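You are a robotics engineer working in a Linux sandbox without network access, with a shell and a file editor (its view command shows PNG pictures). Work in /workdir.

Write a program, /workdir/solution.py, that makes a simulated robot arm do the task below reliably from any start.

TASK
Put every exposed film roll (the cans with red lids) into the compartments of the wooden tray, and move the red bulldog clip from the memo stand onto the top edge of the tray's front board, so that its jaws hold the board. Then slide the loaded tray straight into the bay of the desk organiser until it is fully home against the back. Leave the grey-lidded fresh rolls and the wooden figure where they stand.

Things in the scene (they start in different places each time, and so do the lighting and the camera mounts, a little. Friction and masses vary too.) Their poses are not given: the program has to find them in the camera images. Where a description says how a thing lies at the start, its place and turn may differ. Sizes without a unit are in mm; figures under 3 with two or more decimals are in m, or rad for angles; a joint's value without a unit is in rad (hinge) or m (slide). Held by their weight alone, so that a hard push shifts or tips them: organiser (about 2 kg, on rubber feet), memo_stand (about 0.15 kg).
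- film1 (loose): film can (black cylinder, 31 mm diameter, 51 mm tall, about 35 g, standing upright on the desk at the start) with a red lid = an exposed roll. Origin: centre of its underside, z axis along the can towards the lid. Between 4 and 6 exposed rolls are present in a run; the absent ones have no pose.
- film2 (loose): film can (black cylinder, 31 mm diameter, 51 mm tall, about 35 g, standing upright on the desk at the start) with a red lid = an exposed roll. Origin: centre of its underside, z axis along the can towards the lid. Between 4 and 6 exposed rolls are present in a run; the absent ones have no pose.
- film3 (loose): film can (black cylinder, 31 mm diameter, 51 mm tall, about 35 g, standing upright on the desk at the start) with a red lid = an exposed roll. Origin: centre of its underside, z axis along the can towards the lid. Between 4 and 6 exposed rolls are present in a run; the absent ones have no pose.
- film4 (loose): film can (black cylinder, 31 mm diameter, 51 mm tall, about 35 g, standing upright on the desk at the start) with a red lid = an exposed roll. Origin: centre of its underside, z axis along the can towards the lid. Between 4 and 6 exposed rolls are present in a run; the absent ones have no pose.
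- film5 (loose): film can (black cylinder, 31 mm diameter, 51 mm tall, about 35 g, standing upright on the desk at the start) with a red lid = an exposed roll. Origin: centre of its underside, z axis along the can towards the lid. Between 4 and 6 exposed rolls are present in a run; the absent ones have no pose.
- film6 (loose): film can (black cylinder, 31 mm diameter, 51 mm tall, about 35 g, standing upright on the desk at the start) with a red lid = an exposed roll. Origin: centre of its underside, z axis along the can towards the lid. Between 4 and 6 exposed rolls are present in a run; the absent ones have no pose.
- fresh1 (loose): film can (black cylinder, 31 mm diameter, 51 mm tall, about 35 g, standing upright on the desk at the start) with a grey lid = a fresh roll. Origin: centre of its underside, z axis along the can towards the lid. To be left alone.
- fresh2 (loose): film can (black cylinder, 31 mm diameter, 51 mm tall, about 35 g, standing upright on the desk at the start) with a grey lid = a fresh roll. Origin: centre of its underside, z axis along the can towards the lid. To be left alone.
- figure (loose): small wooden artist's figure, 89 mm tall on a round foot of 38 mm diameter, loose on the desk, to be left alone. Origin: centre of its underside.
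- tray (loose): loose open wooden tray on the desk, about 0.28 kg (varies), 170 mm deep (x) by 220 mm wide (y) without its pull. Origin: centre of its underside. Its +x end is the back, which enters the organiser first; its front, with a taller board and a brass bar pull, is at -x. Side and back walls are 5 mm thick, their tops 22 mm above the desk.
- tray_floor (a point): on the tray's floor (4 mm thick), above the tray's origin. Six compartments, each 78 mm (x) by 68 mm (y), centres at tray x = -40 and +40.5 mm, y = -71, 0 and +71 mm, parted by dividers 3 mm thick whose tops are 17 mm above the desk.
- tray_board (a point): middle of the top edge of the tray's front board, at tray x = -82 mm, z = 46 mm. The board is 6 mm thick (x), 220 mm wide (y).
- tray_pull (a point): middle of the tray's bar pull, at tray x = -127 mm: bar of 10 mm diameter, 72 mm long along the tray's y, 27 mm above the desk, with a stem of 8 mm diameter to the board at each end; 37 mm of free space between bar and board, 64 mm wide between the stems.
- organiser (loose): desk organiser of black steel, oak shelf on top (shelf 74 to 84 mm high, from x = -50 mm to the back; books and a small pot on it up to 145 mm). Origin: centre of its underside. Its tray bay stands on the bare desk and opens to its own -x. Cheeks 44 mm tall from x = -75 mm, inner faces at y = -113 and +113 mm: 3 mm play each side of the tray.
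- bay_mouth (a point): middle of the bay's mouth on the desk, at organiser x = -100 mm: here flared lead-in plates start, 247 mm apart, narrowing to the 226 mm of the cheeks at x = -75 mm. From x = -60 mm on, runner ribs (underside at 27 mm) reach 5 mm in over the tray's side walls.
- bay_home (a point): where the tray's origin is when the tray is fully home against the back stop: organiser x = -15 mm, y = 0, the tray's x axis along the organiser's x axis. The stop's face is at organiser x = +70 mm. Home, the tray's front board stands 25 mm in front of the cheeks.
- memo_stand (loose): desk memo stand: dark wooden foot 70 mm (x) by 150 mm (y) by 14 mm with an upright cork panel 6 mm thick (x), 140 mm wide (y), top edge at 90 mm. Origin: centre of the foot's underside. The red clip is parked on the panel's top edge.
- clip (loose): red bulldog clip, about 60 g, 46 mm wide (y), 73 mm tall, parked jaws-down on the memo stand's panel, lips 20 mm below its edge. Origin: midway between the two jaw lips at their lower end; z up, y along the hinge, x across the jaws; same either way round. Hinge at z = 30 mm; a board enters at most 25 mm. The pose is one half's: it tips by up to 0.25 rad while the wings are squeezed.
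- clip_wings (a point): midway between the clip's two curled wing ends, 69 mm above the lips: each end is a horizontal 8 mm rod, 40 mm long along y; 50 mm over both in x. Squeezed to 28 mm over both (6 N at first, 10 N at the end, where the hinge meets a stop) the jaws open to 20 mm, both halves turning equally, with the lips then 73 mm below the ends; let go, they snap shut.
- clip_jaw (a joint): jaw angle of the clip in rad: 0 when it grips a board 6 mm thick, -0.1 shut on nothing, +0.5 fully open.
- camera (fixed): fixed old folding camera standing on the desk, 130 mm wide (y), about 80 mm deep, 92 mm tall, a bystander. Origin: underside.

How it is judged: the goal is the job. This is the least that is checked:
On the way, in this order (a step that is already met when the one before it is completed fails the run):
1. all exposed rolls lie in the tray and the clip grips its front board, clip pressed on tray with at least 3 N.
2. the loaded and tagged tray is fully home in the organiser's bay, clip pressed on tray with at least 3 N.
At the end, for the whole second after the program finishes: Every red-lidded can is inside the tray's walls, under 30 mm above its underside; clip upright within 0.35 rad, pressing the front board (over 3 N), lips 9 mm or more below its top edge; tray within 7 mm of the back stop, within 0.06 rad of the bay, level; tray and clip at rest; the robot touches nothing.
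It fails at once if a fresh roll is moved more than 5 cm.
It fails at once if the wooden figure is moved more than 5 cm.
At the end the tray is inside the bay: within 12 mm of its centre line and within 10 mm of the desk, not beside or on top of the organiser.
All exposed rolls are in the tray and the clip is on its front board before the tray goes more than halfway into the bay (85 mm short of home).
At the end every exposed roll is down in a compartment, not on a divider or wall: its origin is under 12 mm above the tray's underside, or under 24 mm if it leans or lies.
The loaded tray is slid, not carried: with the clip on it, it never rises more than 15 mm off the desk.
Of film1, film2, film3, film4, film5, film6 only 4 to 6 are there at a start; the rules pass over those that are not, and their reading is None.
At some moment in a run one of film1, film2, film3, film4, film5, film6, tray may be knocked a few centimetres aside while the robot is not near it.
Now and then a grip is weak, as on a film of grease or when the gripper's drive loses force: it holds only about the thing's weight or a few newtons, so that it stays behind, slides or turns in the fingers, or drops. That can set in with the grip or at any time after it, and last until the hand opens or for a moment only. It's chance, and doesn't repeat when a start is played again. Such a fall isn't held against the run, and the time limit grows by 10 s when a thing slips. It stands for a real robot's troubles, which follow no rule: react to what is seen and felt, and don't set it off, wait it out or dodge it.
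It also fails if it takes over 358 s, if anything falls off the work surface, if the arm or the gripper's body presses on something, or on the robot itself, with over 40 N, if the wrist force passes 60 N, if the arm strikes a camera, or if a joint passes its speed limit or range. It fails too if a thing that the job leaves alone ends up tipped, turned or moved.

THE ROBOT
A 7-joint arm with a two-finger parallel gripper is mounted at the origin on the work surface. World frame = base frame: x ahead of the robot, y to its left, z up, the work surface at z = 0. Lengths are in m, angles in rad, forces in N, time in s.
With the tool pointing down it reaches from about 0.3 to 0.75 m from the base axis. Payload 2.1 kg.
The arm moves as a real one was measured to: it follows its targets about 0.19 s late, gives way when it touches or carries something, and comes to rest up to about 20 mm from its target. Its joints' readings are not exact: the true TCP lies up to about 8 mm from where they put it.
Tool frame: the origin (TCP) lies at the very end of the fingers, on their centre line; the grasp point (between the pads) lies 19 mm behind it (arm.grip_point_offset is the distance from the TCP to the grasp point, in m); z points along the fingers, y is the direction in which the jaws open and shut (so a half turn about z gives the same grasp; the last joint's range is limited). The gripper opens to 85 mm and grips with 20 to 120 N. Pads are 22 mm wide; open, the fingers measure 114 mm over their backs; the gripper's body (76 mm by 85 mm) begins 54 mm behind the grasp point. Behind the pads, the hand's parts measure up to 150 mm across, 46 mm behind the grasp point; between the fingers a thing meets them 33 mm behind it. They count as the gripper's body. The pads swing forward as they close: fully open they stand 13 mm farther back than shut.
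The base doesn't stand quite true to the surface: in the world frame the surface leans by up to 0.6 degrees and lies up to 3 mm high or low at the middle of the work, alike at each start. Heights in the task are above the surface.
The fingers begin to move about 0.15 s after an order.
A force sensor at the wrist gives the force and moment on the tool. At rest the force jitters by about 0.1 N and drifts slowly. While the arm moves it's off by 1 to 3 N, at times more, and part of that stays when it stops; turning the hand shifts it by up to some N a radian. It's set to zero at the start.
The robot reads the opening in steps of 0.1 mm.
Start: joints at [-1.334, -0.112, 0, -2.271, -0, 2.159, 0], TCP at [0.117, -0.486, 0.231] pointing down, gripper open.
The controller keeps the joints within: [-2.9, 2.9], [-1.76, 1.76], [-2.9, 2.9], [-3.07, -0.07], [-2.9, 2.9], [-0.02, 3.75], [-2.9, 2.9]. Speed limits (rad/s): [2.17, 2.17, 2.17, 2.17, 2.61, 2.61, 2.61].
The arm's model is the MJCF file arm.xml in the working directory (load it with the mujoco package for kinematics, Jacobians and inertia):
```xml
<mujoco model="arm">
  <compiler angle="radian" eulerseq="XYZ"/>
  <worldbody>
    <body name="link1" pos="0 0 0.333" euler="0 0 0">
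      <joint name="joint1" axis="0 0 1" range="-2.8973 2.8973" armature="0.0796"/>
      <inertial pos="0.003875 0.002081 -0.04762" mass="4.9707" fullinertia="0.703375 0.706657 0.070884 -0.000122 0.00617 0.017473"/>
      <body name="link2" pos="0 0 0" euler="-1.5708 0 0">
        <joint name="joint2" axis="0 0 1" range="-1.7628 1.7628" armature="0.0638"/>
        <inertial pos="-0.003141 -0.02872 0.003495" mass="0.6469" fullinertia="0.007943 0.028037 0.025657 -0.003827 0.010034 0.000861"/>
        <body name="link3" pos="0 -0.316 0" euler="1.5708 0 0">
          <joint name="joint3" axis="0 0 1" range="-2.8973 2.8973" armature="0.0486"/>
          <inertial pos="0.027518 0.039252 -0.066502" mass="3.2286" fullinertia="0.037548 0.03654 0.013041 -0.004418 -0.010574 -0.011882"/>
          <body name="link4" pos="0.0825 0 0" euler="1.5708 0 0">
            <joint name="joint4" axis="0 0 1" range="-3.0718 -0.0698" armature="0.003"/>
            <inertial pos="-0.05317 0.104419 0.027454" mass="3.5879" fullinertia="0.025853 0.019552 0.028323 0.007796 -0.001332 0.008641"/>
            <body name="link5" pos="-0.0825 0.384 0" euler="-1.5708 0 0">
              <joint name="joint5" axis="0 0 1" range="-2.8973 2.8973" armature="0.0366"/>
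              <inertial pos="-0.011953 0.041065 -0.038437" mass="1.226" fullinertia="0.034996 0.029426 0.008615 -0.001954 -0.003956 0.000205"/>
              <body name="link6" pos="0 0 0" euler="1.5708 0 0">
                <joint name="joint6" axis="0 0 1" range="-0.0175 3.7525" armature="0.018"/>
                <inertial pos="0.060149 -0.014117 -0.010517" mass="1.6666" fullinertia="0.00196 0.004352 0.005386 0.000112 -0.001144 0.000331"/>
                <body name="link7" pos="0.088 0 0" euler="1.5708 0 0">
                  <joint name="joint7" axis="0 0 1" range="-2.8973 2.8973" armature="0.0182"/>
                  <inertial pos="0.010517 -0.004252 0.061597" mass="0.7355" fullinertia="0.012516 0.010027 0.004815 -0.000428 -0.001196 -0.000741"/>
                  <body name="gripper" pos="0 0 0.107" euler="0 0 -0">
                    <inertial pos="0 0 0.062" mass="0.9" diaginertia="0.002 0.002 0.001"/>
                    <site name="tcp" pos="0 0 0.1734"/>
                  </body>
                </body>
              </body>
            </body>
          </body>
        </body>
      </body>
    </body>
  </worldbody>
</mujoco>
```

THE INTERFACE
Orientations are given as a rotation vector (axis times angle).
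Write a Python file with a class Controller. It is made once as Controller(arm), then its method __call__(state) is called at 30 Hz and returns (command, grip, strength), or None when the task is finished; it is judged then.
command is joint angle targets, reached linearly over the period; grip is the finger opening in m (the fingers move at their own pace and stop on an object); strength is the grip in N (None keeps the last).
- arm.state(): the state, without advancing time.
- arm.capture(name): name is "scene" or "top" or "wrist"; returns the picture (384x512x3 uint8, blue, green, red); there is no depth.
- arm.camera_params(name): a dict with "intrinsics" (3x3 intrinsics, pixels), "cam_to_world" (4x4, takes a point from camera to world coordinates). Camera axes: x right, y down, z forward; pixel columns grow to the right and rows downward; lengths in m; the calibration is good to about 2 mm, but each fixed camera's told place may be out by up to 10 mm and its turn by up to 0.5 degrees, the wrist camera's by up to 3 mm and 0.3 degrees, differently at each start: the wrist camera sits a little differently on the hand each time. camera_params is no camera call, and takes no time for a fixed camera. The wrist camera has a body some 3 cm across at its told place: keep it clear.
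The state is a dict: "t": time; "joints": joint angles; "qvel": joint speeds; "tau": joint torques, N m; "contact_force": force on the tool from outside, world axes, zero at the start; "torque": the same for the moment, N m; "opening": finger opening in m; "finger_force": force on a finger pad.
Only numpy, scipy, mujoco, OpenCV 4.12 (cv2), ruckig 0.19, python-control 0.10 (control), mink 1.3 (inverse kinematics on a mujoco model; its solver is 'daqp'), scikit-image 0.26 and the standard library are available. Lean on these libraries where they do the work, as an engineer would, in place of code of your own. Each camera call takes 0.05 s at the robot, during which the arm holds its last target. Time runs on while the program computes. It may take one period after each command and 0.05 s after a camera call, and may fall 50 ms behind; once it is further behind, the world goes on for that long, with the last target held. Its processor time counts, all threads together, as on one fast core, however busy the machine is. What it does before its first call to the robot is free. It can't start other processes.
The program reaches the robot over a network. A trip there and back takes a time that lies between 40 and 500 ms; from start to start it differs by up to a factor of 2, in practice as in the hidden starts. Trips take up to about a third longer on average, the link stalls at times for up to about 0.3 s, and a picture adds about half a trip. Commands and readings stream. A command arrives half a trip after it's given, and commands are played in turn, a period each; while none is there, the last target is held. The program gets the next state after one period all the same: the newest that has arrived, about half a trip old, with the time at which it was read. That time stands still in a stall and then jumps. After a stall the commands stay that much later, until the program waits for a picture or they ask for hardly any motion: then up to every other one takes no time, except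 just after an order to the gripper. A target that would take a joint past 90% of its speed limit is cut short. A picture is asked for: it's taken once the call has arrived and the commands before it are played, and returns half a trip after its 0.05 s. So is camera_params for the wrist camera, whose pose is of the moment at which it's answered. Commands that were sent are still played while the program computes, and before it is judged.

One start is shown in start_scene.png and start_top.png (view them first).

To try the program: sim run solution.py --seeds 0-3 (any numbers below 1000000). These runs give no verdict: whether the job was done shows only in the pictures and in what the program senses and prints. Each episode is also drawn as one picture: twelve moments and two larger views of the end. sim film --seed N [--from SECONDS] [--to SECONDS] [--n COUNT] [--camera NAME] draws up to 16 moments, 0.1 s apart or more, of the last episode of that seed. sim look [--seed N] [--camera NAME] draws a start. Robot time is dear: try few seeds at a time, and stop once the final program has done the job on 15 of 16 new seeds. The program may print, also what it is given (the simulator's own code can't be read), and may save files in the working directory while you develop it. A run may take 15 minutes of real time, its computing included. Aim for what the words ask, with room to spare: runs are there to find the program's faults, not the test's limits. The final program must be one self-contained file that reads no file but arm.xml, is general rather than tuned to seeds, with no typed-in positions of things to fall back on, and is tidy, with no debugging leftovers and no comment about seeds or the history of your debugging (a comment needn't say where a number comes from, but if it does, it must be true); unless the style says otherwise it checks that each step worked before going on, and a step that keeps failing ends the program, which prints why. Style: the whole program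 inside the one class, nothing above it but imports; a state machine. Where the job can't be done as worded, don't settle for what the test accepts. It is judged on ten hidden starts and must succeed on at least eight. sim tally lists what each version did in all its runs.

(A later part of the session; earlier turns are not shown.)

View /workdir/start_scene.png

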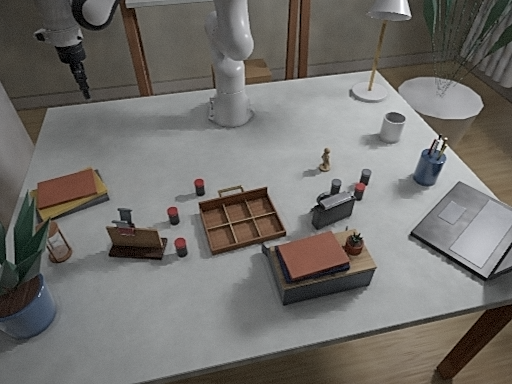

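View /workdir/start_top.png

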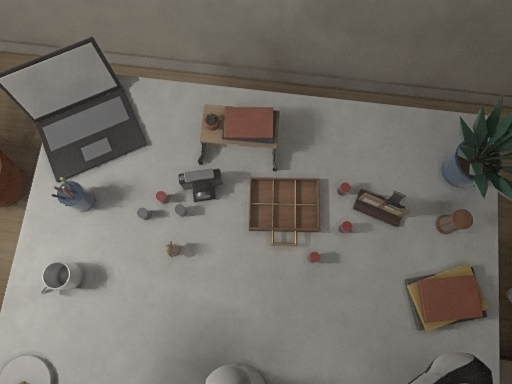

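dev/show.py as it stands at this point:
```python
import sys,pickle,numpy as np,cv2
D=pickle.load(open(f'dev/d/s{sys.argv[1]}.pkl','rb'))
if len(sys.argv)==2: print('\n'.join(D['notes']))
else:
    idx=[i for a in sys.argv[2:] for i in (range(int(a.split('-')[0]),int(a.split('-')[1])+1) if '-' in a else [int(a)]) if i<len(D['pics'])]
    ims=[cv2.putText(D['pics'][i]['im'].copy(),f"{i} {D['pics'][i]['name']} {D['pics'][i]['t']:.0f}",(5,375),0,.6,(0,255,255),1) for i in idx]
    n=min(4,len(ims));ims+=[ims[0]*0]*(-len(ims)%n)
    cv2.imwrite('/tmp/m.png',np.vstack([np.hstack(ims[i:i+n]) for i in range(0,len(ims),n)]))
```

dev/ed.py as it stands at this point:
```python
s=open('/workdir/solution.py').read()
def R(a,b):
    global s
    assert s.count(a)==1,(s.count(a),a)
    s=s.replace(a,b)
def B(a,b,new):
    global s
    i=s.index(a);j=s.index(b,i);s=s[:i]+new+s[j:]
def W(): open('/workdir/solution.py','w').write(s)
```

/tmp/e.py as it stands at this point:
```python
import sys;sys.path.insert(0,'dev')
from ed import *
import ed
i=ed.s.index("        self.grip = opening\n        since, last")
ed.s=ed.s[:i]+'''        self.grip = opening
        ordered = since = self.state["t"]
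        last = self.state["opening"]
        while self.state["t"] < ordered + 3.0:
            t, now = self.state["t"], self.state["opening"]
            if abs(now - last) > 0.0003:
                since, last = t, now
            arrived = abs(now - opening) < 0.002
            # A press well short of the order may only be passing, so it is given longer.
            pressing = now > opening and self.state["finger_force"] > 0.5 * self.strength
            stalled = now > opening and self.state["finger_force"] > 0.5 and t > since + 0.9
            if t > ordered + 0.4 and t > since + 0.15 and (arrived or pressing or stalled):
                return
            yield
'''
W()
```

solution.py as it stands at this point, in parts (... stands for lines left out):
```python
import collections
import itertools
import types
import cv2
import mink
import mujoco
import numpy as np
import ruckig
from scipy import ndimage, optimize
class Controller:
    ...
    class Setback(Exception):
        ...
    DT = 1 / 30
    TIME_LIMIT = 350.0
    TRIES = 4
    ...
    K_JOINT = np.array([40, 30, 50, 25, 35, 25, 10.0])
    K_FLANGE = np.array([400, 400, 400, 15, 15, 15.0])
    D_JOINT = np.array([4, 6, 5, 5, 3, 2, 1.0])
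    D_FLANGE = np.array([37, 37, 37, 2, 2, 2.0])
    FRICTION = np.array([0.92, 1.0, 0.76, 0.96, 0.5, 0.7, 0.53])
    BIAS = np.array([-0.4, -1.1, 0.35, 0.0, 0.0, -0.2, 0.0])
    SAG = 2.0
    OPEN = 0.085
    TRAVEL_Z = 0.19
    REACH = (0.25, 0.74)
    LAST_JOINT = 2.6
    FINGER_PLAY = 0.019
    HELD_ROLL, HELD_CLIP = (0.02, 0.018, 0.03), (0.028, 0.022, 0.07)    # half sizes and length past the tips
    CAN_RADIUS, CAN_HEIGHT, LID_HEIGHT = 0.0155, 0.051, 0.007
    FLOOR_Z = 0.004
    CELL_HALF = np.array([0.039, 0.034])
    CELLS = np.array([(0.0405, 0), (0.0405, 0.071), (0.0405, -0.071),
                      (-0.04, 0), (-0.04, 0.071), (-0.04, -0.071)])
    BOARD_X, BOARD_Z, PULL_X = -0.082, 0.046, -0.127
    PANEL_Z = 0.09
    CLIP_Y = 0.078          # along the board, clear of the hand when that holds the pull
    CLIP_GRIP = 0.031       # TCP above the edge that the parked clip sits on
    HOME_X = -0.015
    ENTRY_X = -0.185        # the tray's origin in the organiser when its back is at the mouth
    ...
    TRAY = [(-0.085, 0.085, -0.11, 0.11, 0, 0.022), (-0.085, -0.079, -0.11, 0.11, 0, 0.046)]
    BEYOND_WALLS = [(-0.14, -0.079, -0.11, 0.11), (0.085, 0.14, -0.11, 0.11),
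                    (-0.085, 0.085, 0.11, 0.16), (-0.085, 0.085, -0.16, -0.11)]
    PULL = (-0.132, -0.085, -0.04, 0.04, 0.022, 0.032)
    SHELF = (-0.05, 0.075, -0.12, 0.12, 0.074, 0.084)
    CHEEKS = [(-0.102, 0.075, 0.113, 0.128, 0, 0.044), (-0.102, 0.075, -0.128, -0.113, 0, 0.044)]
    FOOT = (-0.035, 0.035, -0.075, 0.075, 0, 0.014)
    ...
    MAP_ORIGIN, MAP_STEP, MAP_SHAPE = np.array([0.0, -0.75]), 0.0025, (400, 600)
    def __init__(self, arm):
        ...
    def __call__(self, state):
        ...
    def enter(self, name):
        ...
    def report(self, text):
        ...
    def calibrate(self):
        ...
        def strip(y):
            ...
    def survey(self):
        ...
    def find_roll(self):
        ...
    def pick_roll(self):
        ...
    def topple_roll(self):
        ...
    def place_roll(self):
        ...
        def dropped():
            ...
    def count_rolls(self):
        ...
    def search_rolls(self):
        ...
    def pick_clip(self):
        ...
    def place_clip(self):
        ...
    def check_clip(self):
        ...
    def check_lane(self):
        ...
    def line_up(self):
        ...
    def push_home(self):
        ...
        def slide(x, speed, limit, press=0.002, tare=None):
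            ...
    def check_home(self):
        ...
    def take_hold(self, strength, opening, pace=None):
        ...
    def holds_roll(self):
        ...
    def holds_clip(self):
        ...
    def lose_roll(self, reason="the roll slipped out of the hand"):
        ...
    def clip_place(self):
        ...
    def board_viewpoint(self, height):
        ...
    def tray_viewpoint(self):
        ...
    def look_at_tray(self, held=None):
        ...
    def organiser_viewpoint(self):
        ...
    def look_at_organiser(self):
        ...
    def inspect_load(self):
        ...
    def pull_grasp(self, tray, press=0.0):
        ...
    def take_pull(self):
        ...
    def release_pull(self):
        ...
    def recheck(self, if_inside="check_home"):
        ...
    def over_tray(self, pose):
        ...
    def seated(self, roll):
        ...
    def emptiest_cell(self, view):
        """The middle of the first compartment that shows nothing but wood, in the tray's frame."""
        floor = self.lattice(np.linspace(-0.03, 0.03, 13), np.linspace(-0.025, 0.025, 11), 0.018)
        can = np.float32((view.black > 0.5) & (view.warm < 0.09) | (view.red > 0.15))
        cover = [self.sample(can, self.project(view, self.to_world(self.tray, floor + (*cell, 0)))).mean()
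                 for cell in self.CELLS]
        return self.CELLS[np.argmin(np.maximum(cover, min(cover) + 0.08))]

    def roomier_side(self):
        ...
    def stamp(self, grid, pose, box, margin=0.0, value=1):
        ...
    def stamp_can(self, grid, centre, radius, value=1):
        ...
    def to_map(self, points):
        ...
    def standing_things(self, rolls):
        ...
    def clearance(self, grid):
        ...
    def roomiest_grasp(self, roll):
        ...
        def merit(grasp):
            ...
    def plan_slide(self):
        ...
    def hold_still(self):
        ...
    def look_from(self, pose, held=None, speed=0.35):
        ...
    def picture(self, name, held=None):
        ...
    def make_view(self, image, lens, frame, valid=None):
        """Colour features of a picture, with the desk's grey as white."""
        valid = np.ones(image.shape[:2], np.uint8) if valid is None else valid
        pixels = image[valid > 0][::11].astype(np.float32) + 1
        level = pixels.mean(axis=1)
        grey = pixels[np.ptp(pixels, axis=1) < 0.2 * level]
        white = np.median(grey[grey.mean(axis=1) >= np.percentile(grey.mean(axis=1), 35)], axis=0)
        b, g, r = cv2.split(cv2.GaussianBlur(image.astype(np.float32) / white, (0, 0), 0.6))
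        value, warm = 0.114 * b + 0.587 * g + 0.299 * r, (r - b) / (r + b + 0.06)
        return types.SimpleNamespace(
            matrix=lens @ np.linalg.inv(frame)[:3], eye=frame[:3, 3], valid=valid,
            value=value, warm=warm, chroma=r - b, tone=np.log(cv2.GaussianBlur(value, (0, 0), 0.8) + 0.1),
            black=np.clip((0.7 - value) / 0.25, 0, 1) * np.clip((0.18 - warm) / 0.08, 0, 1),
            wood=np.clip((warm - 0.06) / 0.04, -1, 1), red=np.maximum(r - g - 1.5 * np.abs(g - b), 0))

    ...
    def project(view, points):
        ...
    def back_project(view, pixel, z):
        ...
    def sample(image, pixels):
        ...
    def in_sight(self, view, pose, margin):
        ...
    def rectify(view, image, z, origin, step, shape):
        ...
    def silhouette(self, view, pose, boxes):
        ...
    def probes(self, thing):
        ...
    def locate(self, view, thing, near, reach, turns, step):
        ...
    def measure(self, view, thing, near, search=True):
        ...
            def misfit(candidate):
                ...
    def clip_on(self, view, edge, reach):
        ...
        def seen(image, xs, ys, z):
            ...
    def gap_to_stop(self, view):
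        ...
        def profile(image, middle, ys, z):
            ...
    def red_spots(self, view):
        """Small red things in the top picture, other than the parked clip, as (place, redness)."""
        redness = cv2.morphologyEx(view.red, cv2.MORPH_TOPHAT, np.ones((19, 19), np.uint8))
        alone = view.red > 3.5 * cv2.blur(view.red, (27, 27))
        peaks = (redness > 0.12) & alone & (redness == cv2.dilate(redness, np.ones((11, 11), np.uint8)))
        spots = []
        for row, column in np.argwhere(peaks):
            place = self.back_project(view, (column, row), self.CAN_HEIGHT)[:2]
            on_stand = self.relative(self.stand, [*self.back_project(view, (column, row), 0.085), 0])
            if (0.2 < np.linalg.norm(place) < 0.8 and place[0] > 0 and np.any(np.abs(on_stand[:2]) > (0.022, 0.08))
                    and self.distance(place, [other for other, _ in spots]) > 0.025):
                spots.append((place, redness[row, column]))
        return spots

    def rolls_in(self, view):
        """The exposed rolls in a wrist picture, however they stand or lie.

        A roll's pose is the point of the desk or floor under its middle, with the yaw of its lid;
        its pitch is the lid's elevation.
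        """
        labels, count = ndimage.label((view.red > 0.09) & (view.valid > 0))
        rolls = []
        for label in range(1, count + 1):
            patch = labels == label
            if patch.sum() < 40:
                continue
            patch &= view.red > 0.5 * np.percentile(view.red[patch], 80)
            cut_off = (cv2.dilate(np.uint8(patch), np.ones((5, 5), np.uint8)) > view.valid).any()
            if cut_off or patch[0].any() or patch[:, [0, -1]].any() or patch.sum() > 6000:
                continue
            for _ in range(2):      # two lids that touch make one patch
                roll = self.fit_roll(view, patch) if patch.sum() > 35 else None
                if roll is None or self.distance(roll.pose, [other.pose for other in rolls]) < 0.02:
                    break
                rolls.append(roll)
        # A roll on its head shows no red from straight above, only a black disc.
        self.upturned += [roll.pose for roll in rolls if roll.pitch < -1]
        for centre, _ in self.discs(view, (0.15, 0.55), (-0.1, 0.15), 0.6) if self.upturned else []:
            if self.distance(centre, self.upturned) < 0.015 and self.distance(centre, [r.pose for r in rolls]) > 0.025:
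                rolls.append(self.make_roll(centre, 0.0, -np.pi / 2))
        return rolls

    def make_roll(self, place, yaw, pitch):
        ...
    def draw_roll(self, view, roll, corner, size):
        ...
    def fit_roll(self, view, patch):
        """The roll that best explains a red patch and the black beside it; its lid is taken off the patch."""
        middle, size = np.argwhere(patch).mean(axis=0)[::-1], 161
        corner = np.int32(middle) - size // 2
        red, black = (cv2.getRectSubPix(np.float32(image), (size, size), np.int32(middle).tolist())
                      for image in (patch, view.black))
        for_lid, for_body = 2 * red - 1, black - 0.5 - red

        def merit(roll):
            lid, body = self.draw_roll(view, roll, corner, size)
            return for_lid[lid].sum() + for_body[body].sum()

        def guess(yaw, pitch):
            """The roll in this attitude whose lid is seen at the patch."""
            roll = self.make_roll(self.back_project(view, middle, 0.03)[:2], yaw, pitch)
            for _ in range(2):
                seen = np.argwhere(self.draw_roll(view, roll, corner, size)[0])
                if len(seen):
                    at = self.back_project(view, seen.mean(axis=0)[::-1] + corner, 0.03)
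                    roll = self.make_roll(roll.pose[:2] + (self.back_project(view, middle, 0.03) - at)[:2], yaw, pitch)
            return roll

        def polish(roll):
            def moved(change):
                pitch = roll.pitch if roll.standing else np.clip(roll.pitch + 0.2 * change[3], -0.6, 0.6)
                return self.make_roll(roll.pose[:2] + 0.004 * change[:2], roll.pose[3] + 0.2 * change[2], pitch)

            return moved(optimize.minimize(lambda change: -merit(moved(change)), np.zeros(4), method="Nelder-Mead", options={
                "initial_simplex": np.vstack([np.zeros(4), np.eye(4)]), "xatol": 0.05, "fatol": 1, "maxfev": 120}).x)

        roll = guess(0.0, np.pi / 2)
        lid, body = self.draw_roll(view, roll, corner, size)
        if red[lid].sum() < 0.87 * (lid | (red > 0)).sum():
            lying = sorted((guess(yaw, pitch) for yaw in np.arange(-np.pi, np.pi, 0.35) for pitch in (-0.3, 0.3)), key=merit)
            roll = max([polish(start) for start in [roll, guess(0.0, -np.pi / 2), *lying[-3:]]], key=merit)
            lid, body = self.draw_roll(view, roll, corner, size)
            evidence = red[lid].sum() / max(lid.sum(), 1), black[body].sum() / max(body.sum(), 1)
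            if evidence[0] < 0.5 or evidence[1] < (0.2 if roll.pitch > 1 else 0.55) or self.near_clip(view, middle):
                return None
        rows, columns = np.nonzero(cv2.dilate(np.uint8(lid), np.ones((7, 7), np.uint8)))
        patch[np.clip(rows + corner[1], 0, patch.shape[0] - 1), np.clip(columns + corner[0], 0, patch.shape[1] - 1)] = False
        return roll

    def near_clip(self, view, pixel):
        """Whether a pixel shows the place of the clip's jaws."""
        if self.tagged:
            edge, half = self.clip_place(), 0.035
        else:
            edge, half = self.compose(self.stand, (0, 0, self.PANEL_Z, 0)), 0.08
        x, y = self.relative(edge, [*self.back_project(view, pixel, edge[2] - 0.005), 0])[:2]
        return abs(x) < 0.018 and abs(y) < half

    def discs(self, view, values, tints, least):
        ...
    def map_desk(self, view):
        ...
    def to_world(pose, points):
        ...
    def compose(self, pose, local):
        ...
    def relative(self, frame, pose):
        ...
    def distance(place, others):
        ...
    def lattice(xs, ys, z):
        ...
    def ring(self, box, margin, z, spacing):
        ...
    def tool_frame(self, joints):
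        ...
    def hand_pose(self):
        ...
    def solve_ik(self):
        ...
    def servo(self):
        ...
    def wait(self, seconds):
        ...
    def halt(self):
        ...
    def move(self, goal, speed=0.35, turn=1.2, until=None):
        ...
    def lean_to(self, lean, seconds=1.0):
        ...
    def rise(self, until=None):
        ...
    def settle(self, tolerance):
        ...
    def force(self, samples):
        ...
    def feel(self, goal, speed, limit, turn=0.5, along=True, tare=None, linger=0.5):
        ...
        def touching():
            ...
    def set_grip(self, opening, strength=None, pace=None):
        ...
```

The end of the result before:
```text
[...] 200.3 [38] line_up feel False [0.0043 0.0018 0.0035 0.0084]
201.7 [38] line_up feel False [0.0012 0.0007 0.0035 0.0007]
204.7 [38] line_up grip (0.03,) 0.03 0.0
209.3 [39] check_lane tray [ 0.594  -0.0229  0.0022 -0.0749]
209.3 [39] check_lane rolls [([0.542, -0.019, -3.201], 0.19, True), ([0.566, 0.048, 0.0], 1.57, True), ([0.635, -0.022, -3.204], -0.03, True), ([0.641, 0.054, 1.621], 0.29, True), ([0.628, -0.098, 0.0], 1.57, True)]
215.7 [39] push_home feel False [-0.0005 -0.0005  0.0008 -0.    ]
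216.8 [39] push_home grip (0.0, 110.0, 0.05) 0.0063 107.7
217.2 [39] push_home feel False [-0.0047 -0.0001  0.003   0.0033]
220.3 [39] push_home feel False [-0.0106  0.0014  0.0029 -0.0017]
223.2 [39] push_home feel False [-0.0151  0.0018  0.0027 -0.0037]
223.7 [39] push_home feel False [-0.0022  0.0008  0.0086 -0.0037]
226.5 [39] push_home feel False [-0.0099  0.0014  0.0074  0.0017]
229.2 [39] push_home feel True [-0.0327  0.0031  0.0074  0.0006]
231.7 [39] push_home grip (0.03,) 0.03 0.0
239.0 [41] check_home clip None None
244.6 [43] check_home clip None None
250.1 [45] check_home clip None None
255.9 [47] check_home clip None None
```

```bash
cd /workdir && python dev/show.py 9 16-18 24; cp /tmp/m.png /tmp/m1.png;python dev/show.py 20 0 17 18 20;cp /tmp/m.png /tmp/m2.png; python dev/show.py 10 34 39 40 41; python -c "
import cv2,numpy as np
cv2.imwrite('/tmp/m.png',np.vstack([cv2.imread('/tmp/m1.png'),cv2.imread('/tmp/m2.png'),cv2.imread('/tmp/m.png')]))"; python dev/show.py 20 1; cp /tmp/m.png /tmp/m3.png;  python dev/show.py 10 34 39 40 41; python -c "
import cv2,numpy as np
cv2.imwrite('/tmp/m.png',np.vstack([cv2.imread('/tmp/m1.png'),cv2.imread('/tmp/m2.png'),cv2.imread('/tmp/m.png')]))"
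```

View /tmp/m.png

View /workdir/pics/film_23_20.png

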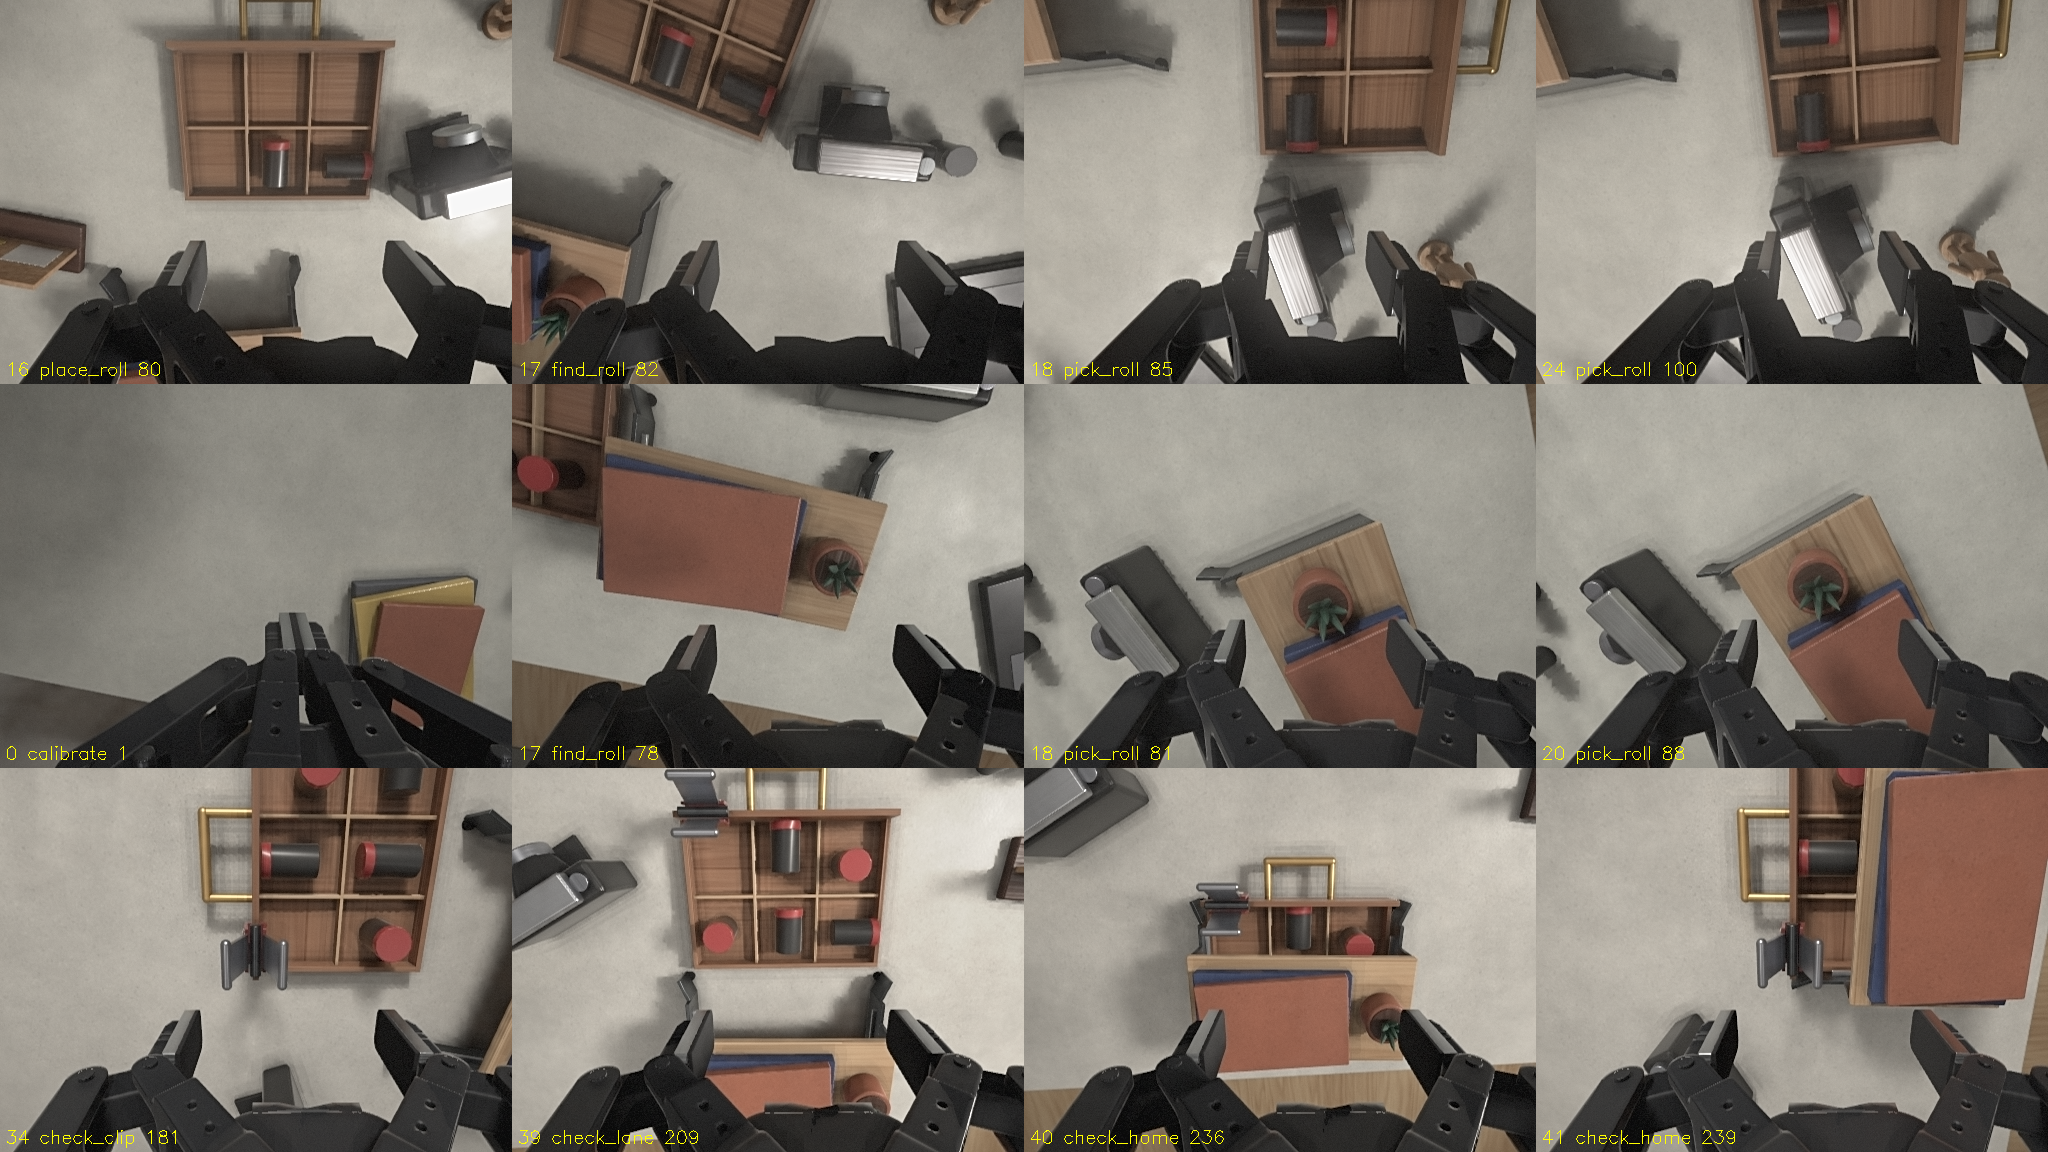

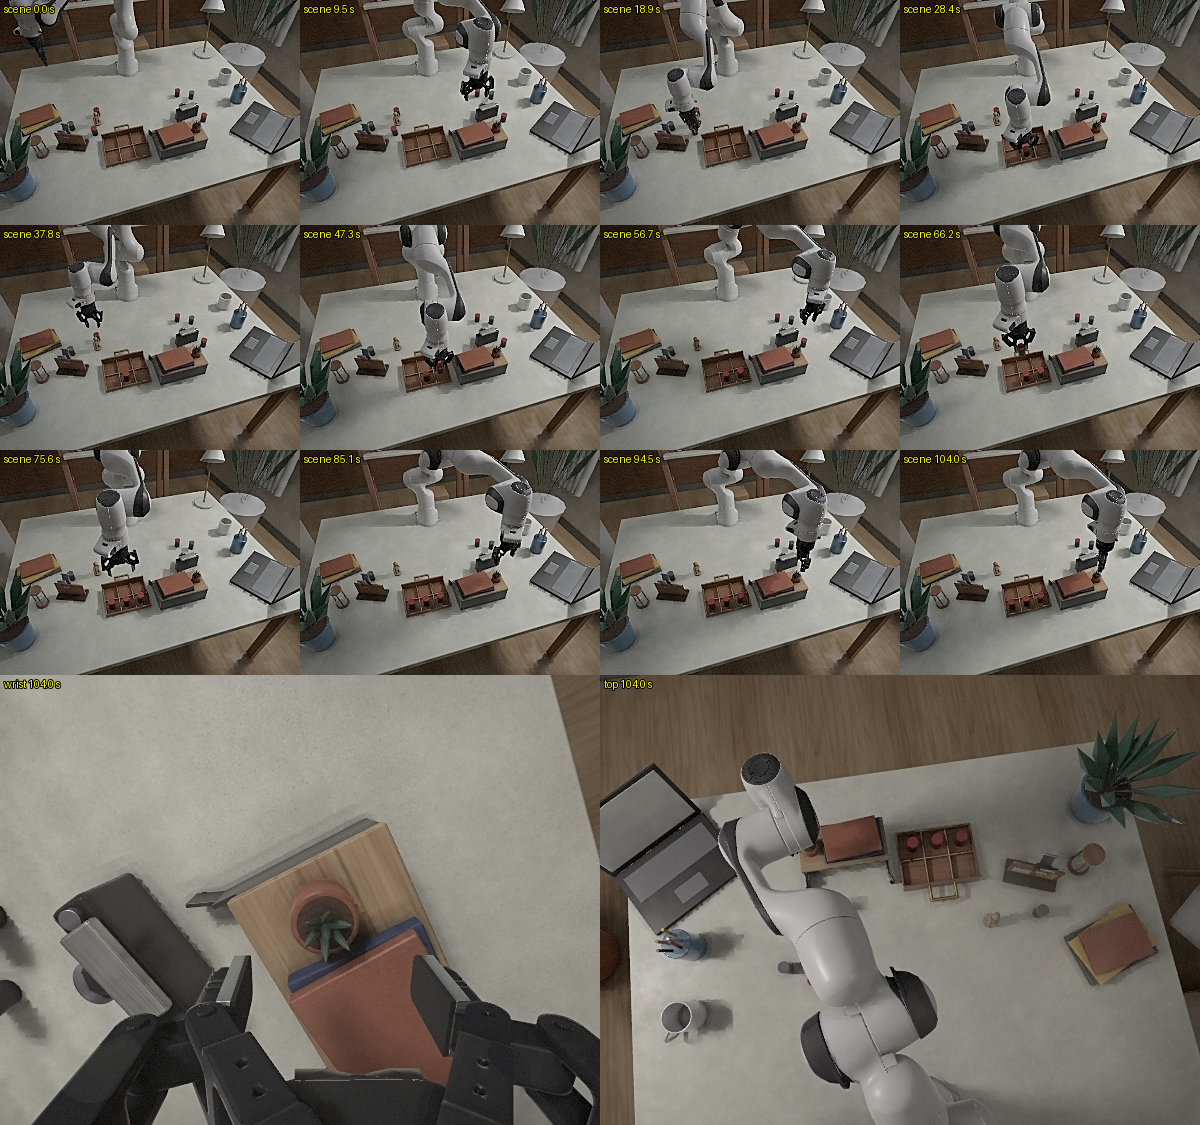

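```bash
cd /workdir && cat dev/off.py dev/t12.py; cat > dev/t15.py <<'EOF'
from off import *
c=mk();V=lambda p:c.make_view(p['im'],p['lens'],p['frame'],p['valid'])
out=[]
for s,i,(x,y) in ((9,16,(350,165)),(9,17,(240,95)),(10,41,(260,200)),(10,34,(260,200)),(20,17,(320,190))):
    p=pickle.load(open(f'dev/d/s{s}.pkl','rb'))['pics'][i];v=V(p)
    cr=lambda a:cv2.resize(a[y-60:y+60,x-60:x+60],None,fx=3,fy=3,interpolation=cv2.INTER_NEAREST)
    g=lambda a:cv2.cvtColor(np.uint8(np.clip(a,0,1)*255),cv2.COLOR_GRAY2BGR)
    out.append(np.vstack([cr(p['im']),cr(g(v.black)),cr(g(v.red*3))]))
    if s==9:
        print(np.round(v.value[y,x-30:x+50:3],2));print(np.round(v.warm[y,x-30:x+50:3],2))
    if s==10:
        print(np.round(v.value[y,x-45:x+40:3],2));print(np.round(v.warm[y,x-45:x+40:3],2))
cv2.imwrite('/tmp/m.png',np.hstack(out))
EOF
python dev/t15.py
```

View /tmp/m.png

```text
import sys;sys.path.insert(0,'.')
import pickle,numpy as np,cv2,time
from solution import Controller
np.set_printoptions(precision=4,suppress=True,linewidth=170)
class A:
    def state(s): return dict(t=0,joints=np.array([-1.334,-0.112,0,-2.271,0,2.159,0]),opening=.085)
def mk(): return Controller(A())
from off import *
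c=mk();V=lambda p:c.make_view(p['im'],p['lens'],p['frame'],p['valid']);out=[]
for s in sys.argv[1:]:
    P=pickle.load(open(f'dev/d/s{s}.pkl','rb'))['pics'];c=mk()
    for i,p in enumerate(P):
        if p['valid'] is None or p['stand'] is None: continue
        c.tray,c.stand,c.desk_z,c.tagged,c.clip_side,c.organiser=p['tray'],p['stand'],p['desk_z'],p['tagged'],p['side'],p['org'];v=V(p);c.map_desk(v);t=time.time();R=c.rolls_in(v);t=time.time()-t
        if t>.8:print(s,i,t)
        for r in R:
            if r.pitch<1 or hasattr(r,'dbg'):
                u=np.int32(c.project(v,r.pose[:3]+(0,0,.02)));im=cv2.resize(cv2.getRectSubPix(p['im'],(71,71),u.tolist()),None,fx=2.8,fy=2.8,interpolation=cv2.INTER_CUBIC)
                for m,col in zip(c.draw_roll(v,r,u-35,71),((0,255,255),(0,255,0))):
                    for k in cv2.findContours(np.uint8(m),0,1)[0]: cv2.polylines(im,[np.int32((k+.5)*2.8)],True,col)
                cv2.putText(im,f"{s}/{i} p{r.pitch:.2f}",(2,14),0,.5,(255,255,0));cv2.putText(im,f"{getattr(r,'dbg','')}",(2,194),0,.5,(255,255,0));out.append(im)
print(len(out));out=out[:100];out+=[out[0]*0]*(-len(out)%10)
cv2.imwrite('/tmp/m.png',np.vstack([np.hstack(out[i:i+10]) for i in range(0,len(out),10)]))
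[0.31 0.28 0.29 0.42 0.42 0.4  0.39 0.4  0.4  0.4  0.4  0.39 0.39 0.39 0.36 0.41 0.44 0.42 0.43 0.45 0.46 0.49 0.53 0.52 0.51 0.49 0.46]
[ 0.14  0.13  0.08  0.    0.    0.    0.    0.    0.   -0.    0.    0.   -0.   -0.    0.04  0.16  0.22  0.19  0.07  0.02  0.01  0.01  0.01  0.    0.    0.   -0.  ]
[0.31 0.33 0.3  0.32 0.34 0.35 0.37 0.36 0.36 0.35 0.34 0.34 0.35 0.31 0.33 0.39 0.37 0.36 0.22 0.27 0.3  0.37 0.44 0.45 0.46 0.52 0.52]
[0.06 0.04 0.04 0.02 0.02 0.01 0.01 0.   0.01 0.01 0.01 0.01 0.01 0.04 0.16 0.26 0.29 0.22 0.19 0.08 0.04 0.02 0.02 0.02 0.01 0.01 0.01]
[0.98 0.98 0.6  0.78 0.67 0.42 0.39 0.38 0.37 0.31 0.31 0.25 0.33 0.34 0.34 0.18 0.24 0.36 0.4  0.44 0.47 0.44 0.76 0.48 0.46 0.49 0.47 0.43 0.39]
[-0.   -0.   -0.01 -0.04 -0.04 -0.04 -0.05 -0.04 -0.04 -0.03 -0.    0.06  0.01 -0.03 -0.04  0.03  0.09  0.01 -0.03 -0.03 -0.03 -0.03 -0.04  0.    0.12  0.19  0.19  0.2
  0.2 ]
[0.98 0.98 0.6  0.65 0.71 0.44 0.46 0.45 0.42 0.37 0.33 0.41 0.19 0.4  0.29 0.21 0.23 0.38 0.44 0.49 0.49 0.42 0.71 0.67 0.48 0.64 0.64 0.65 0.65]
[-0.   -0.   -0.01 -0.04 -0.04 -0.04 -0.04 -0.04 -0.04 -0.04 -0.    0.   -0.01 -0.04 -0.03  0.03  0.04 -0.03 -0.03 -0.04 -0.03 -0.03 -0.04 -0.03  0.09  0.17  0.19  0.18
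  0.18]
```

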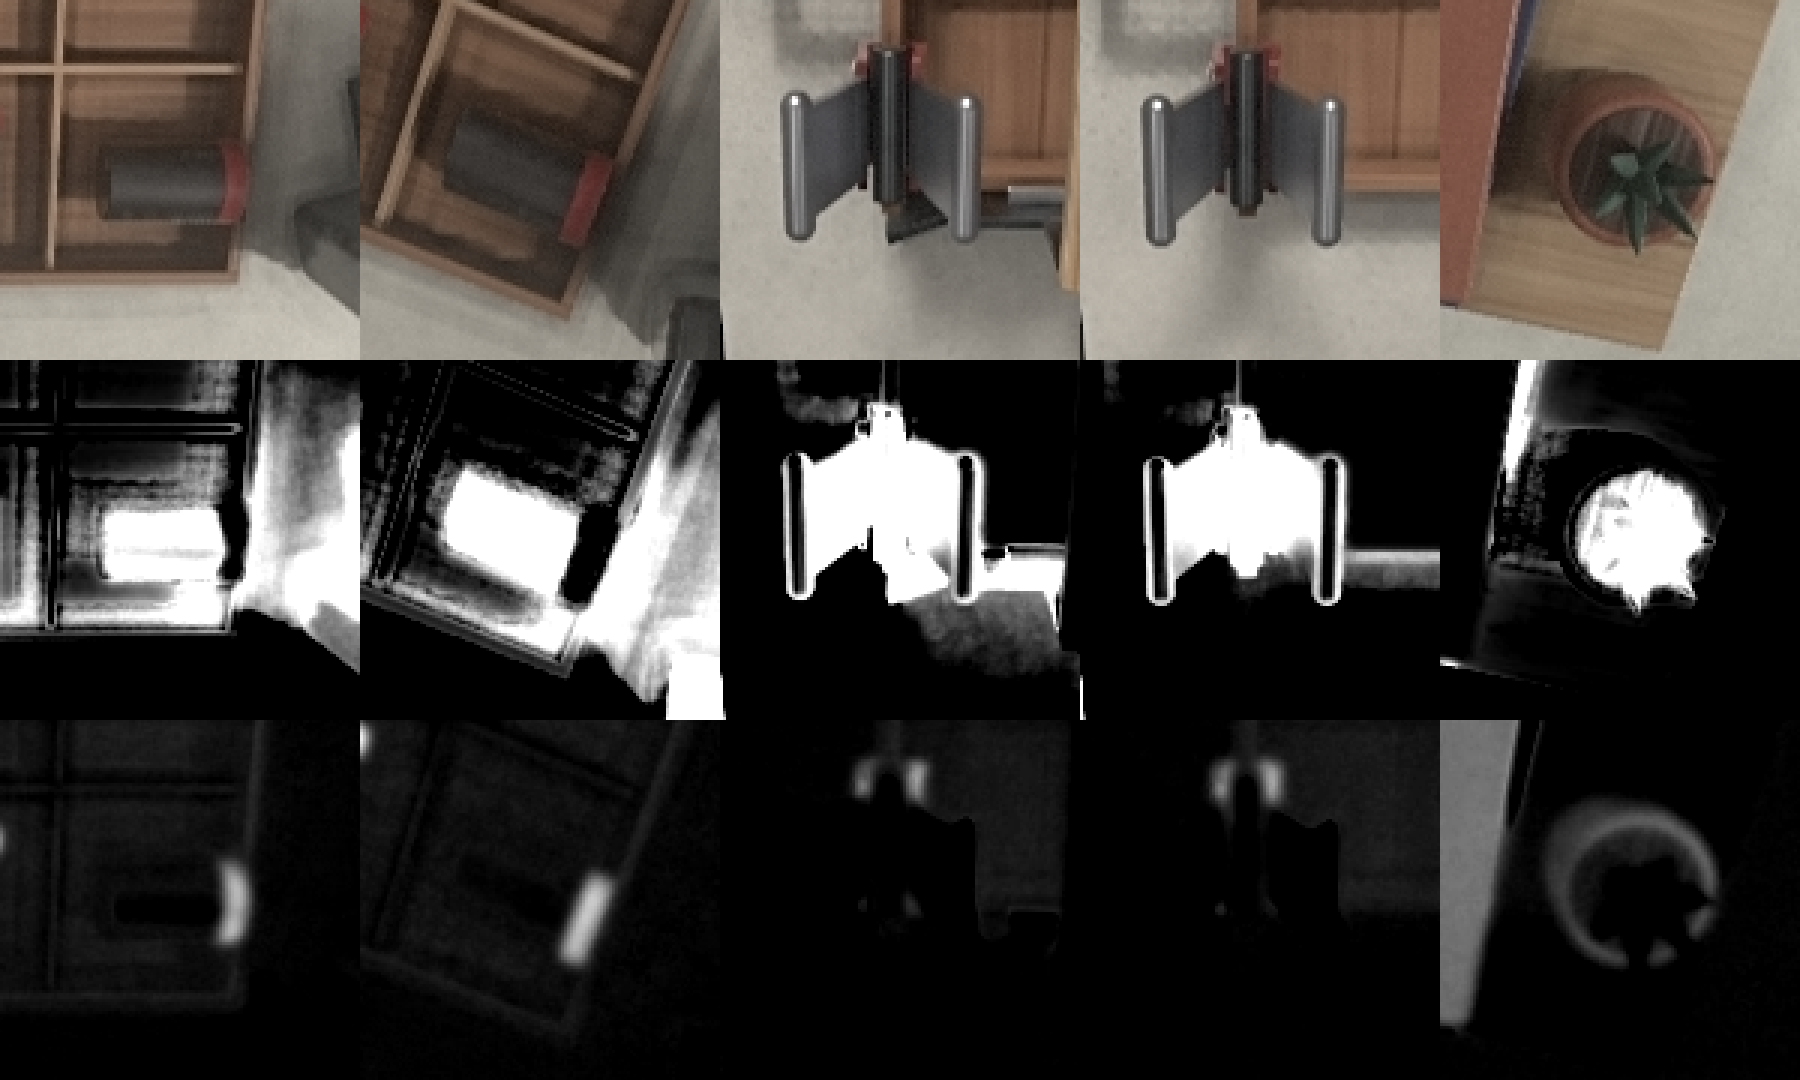

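```bash
cd /workdir && cat > /tmp/e.py <<'EOF'
import sys;sys.path.insert(0,'dev')
from ed import *
R("np.clip((0.18 - warm) / 0.08, 0, 1),\n","np.clip((0.13 - warm) / 0.07, 0, 1),\n")
R("np.float32((view.black > 0.5) & (view.warm < 0.09) | (view.red > 0.15))","np.float32((view.black > 0.5) | (view.red > 0.15))")
B("        red, black = (cv2.getRectSubPix","        def guess(yaw","""        red, black, tone, warm = (cv2.getRectSubPix(np.float32(image), (size, size), np.int32(middle).tolist())
                                  for image in (patch, view.black, view.tone, view.warm))
        for_lid, for_body = 2 * red - 1, black - 0.5 - red
        # A deep shadow is as black as a can, but has no sharp outline.
        steps = (ndimage.gaussian_gradient_magnitude(image, 1.0) / scale for image, scale in ((tone, 0.08), (warm, 0.03)))
        for_outline = np.minimum(np.maximum(*steps), 1) - 0.3

        def merit(roll):
            lid, body = self.draw_roll(view, roll, corner, size)
            outline = cv2.morphologyEx(np.uint8(lid | body), cv2.MORPH_GRADIENT, np.ones((3, 3), np.uint8)) > 0
            return for_lid[lid].sum() + for_body[body].sum() + 1.5 * for_outline[outline].sum()

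""")
R("""            if cut_off or patch[0].any() or patch[:, [0, -1]].any() or patch.sum() > 6000:
""","""            if (cut_off or patch[0].any() or patch[:, [0, -1]].any() or patch.sum() > 6000
                    or self.on_shelf(view, np.argwhere(patch).mean(axis=0)[::-1])):
""")
R("""                    and self.distance(place, [other for other, _ in spots]) > 0.025):""",
"""                    and not self.on_shelf(view, (column, row))
                    and self.distance(place, [other for other, _ in spots]) > 0.025):""")
R("""    def near_clip(self""","""    def on_shelf(self, view, pixel):
        \"\"\"Whether a pixel shows the organiser's shelf or the books and the pot on it.\"\"\"
        x0, x1, y0, y1, _, top = self.SHELF
        places = (self.relative(self.organiser, [*self.back_project(view, pixel, z), 0]) for z in (top, top + 0.03))
        return any(x0 + 0.003 < x < x1 and y0 < y < y1 for x, y, _, _ in places)

    def near_clip(self""")
W()
EOF
python /tmp/e.py; time python dev/t12.py 5 6 7 8 9 10 20 905 907 908
```

View /tmp/m.png

```text
6 20 0.8744583129882812
6 21 0.8298780918121338
6 39 0.836383581161499
6 42 0.8437128067016602
10 35 0.8729712963104248
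10 37 1.1381547451019287
10 38 0.864173412322998
10 39 0.9229745864868164
10 40 0.8128752708435059
907 19 0.9106943607330322
907 23 0.8394408226013184
907 27 0.8752553462982178
907 30 0.83744215965271
907 31 0.9025909900665283
907 32 0.834444522857666
907 33 0.8789029121398926
907 34 0.9467787742614746
907 36 0.8607101440429688
907 39 0.860771656036377
908 19 1.0392684936523438
237

real	1m45.611s
user	1m45.203s
sys	0m0.567s
```

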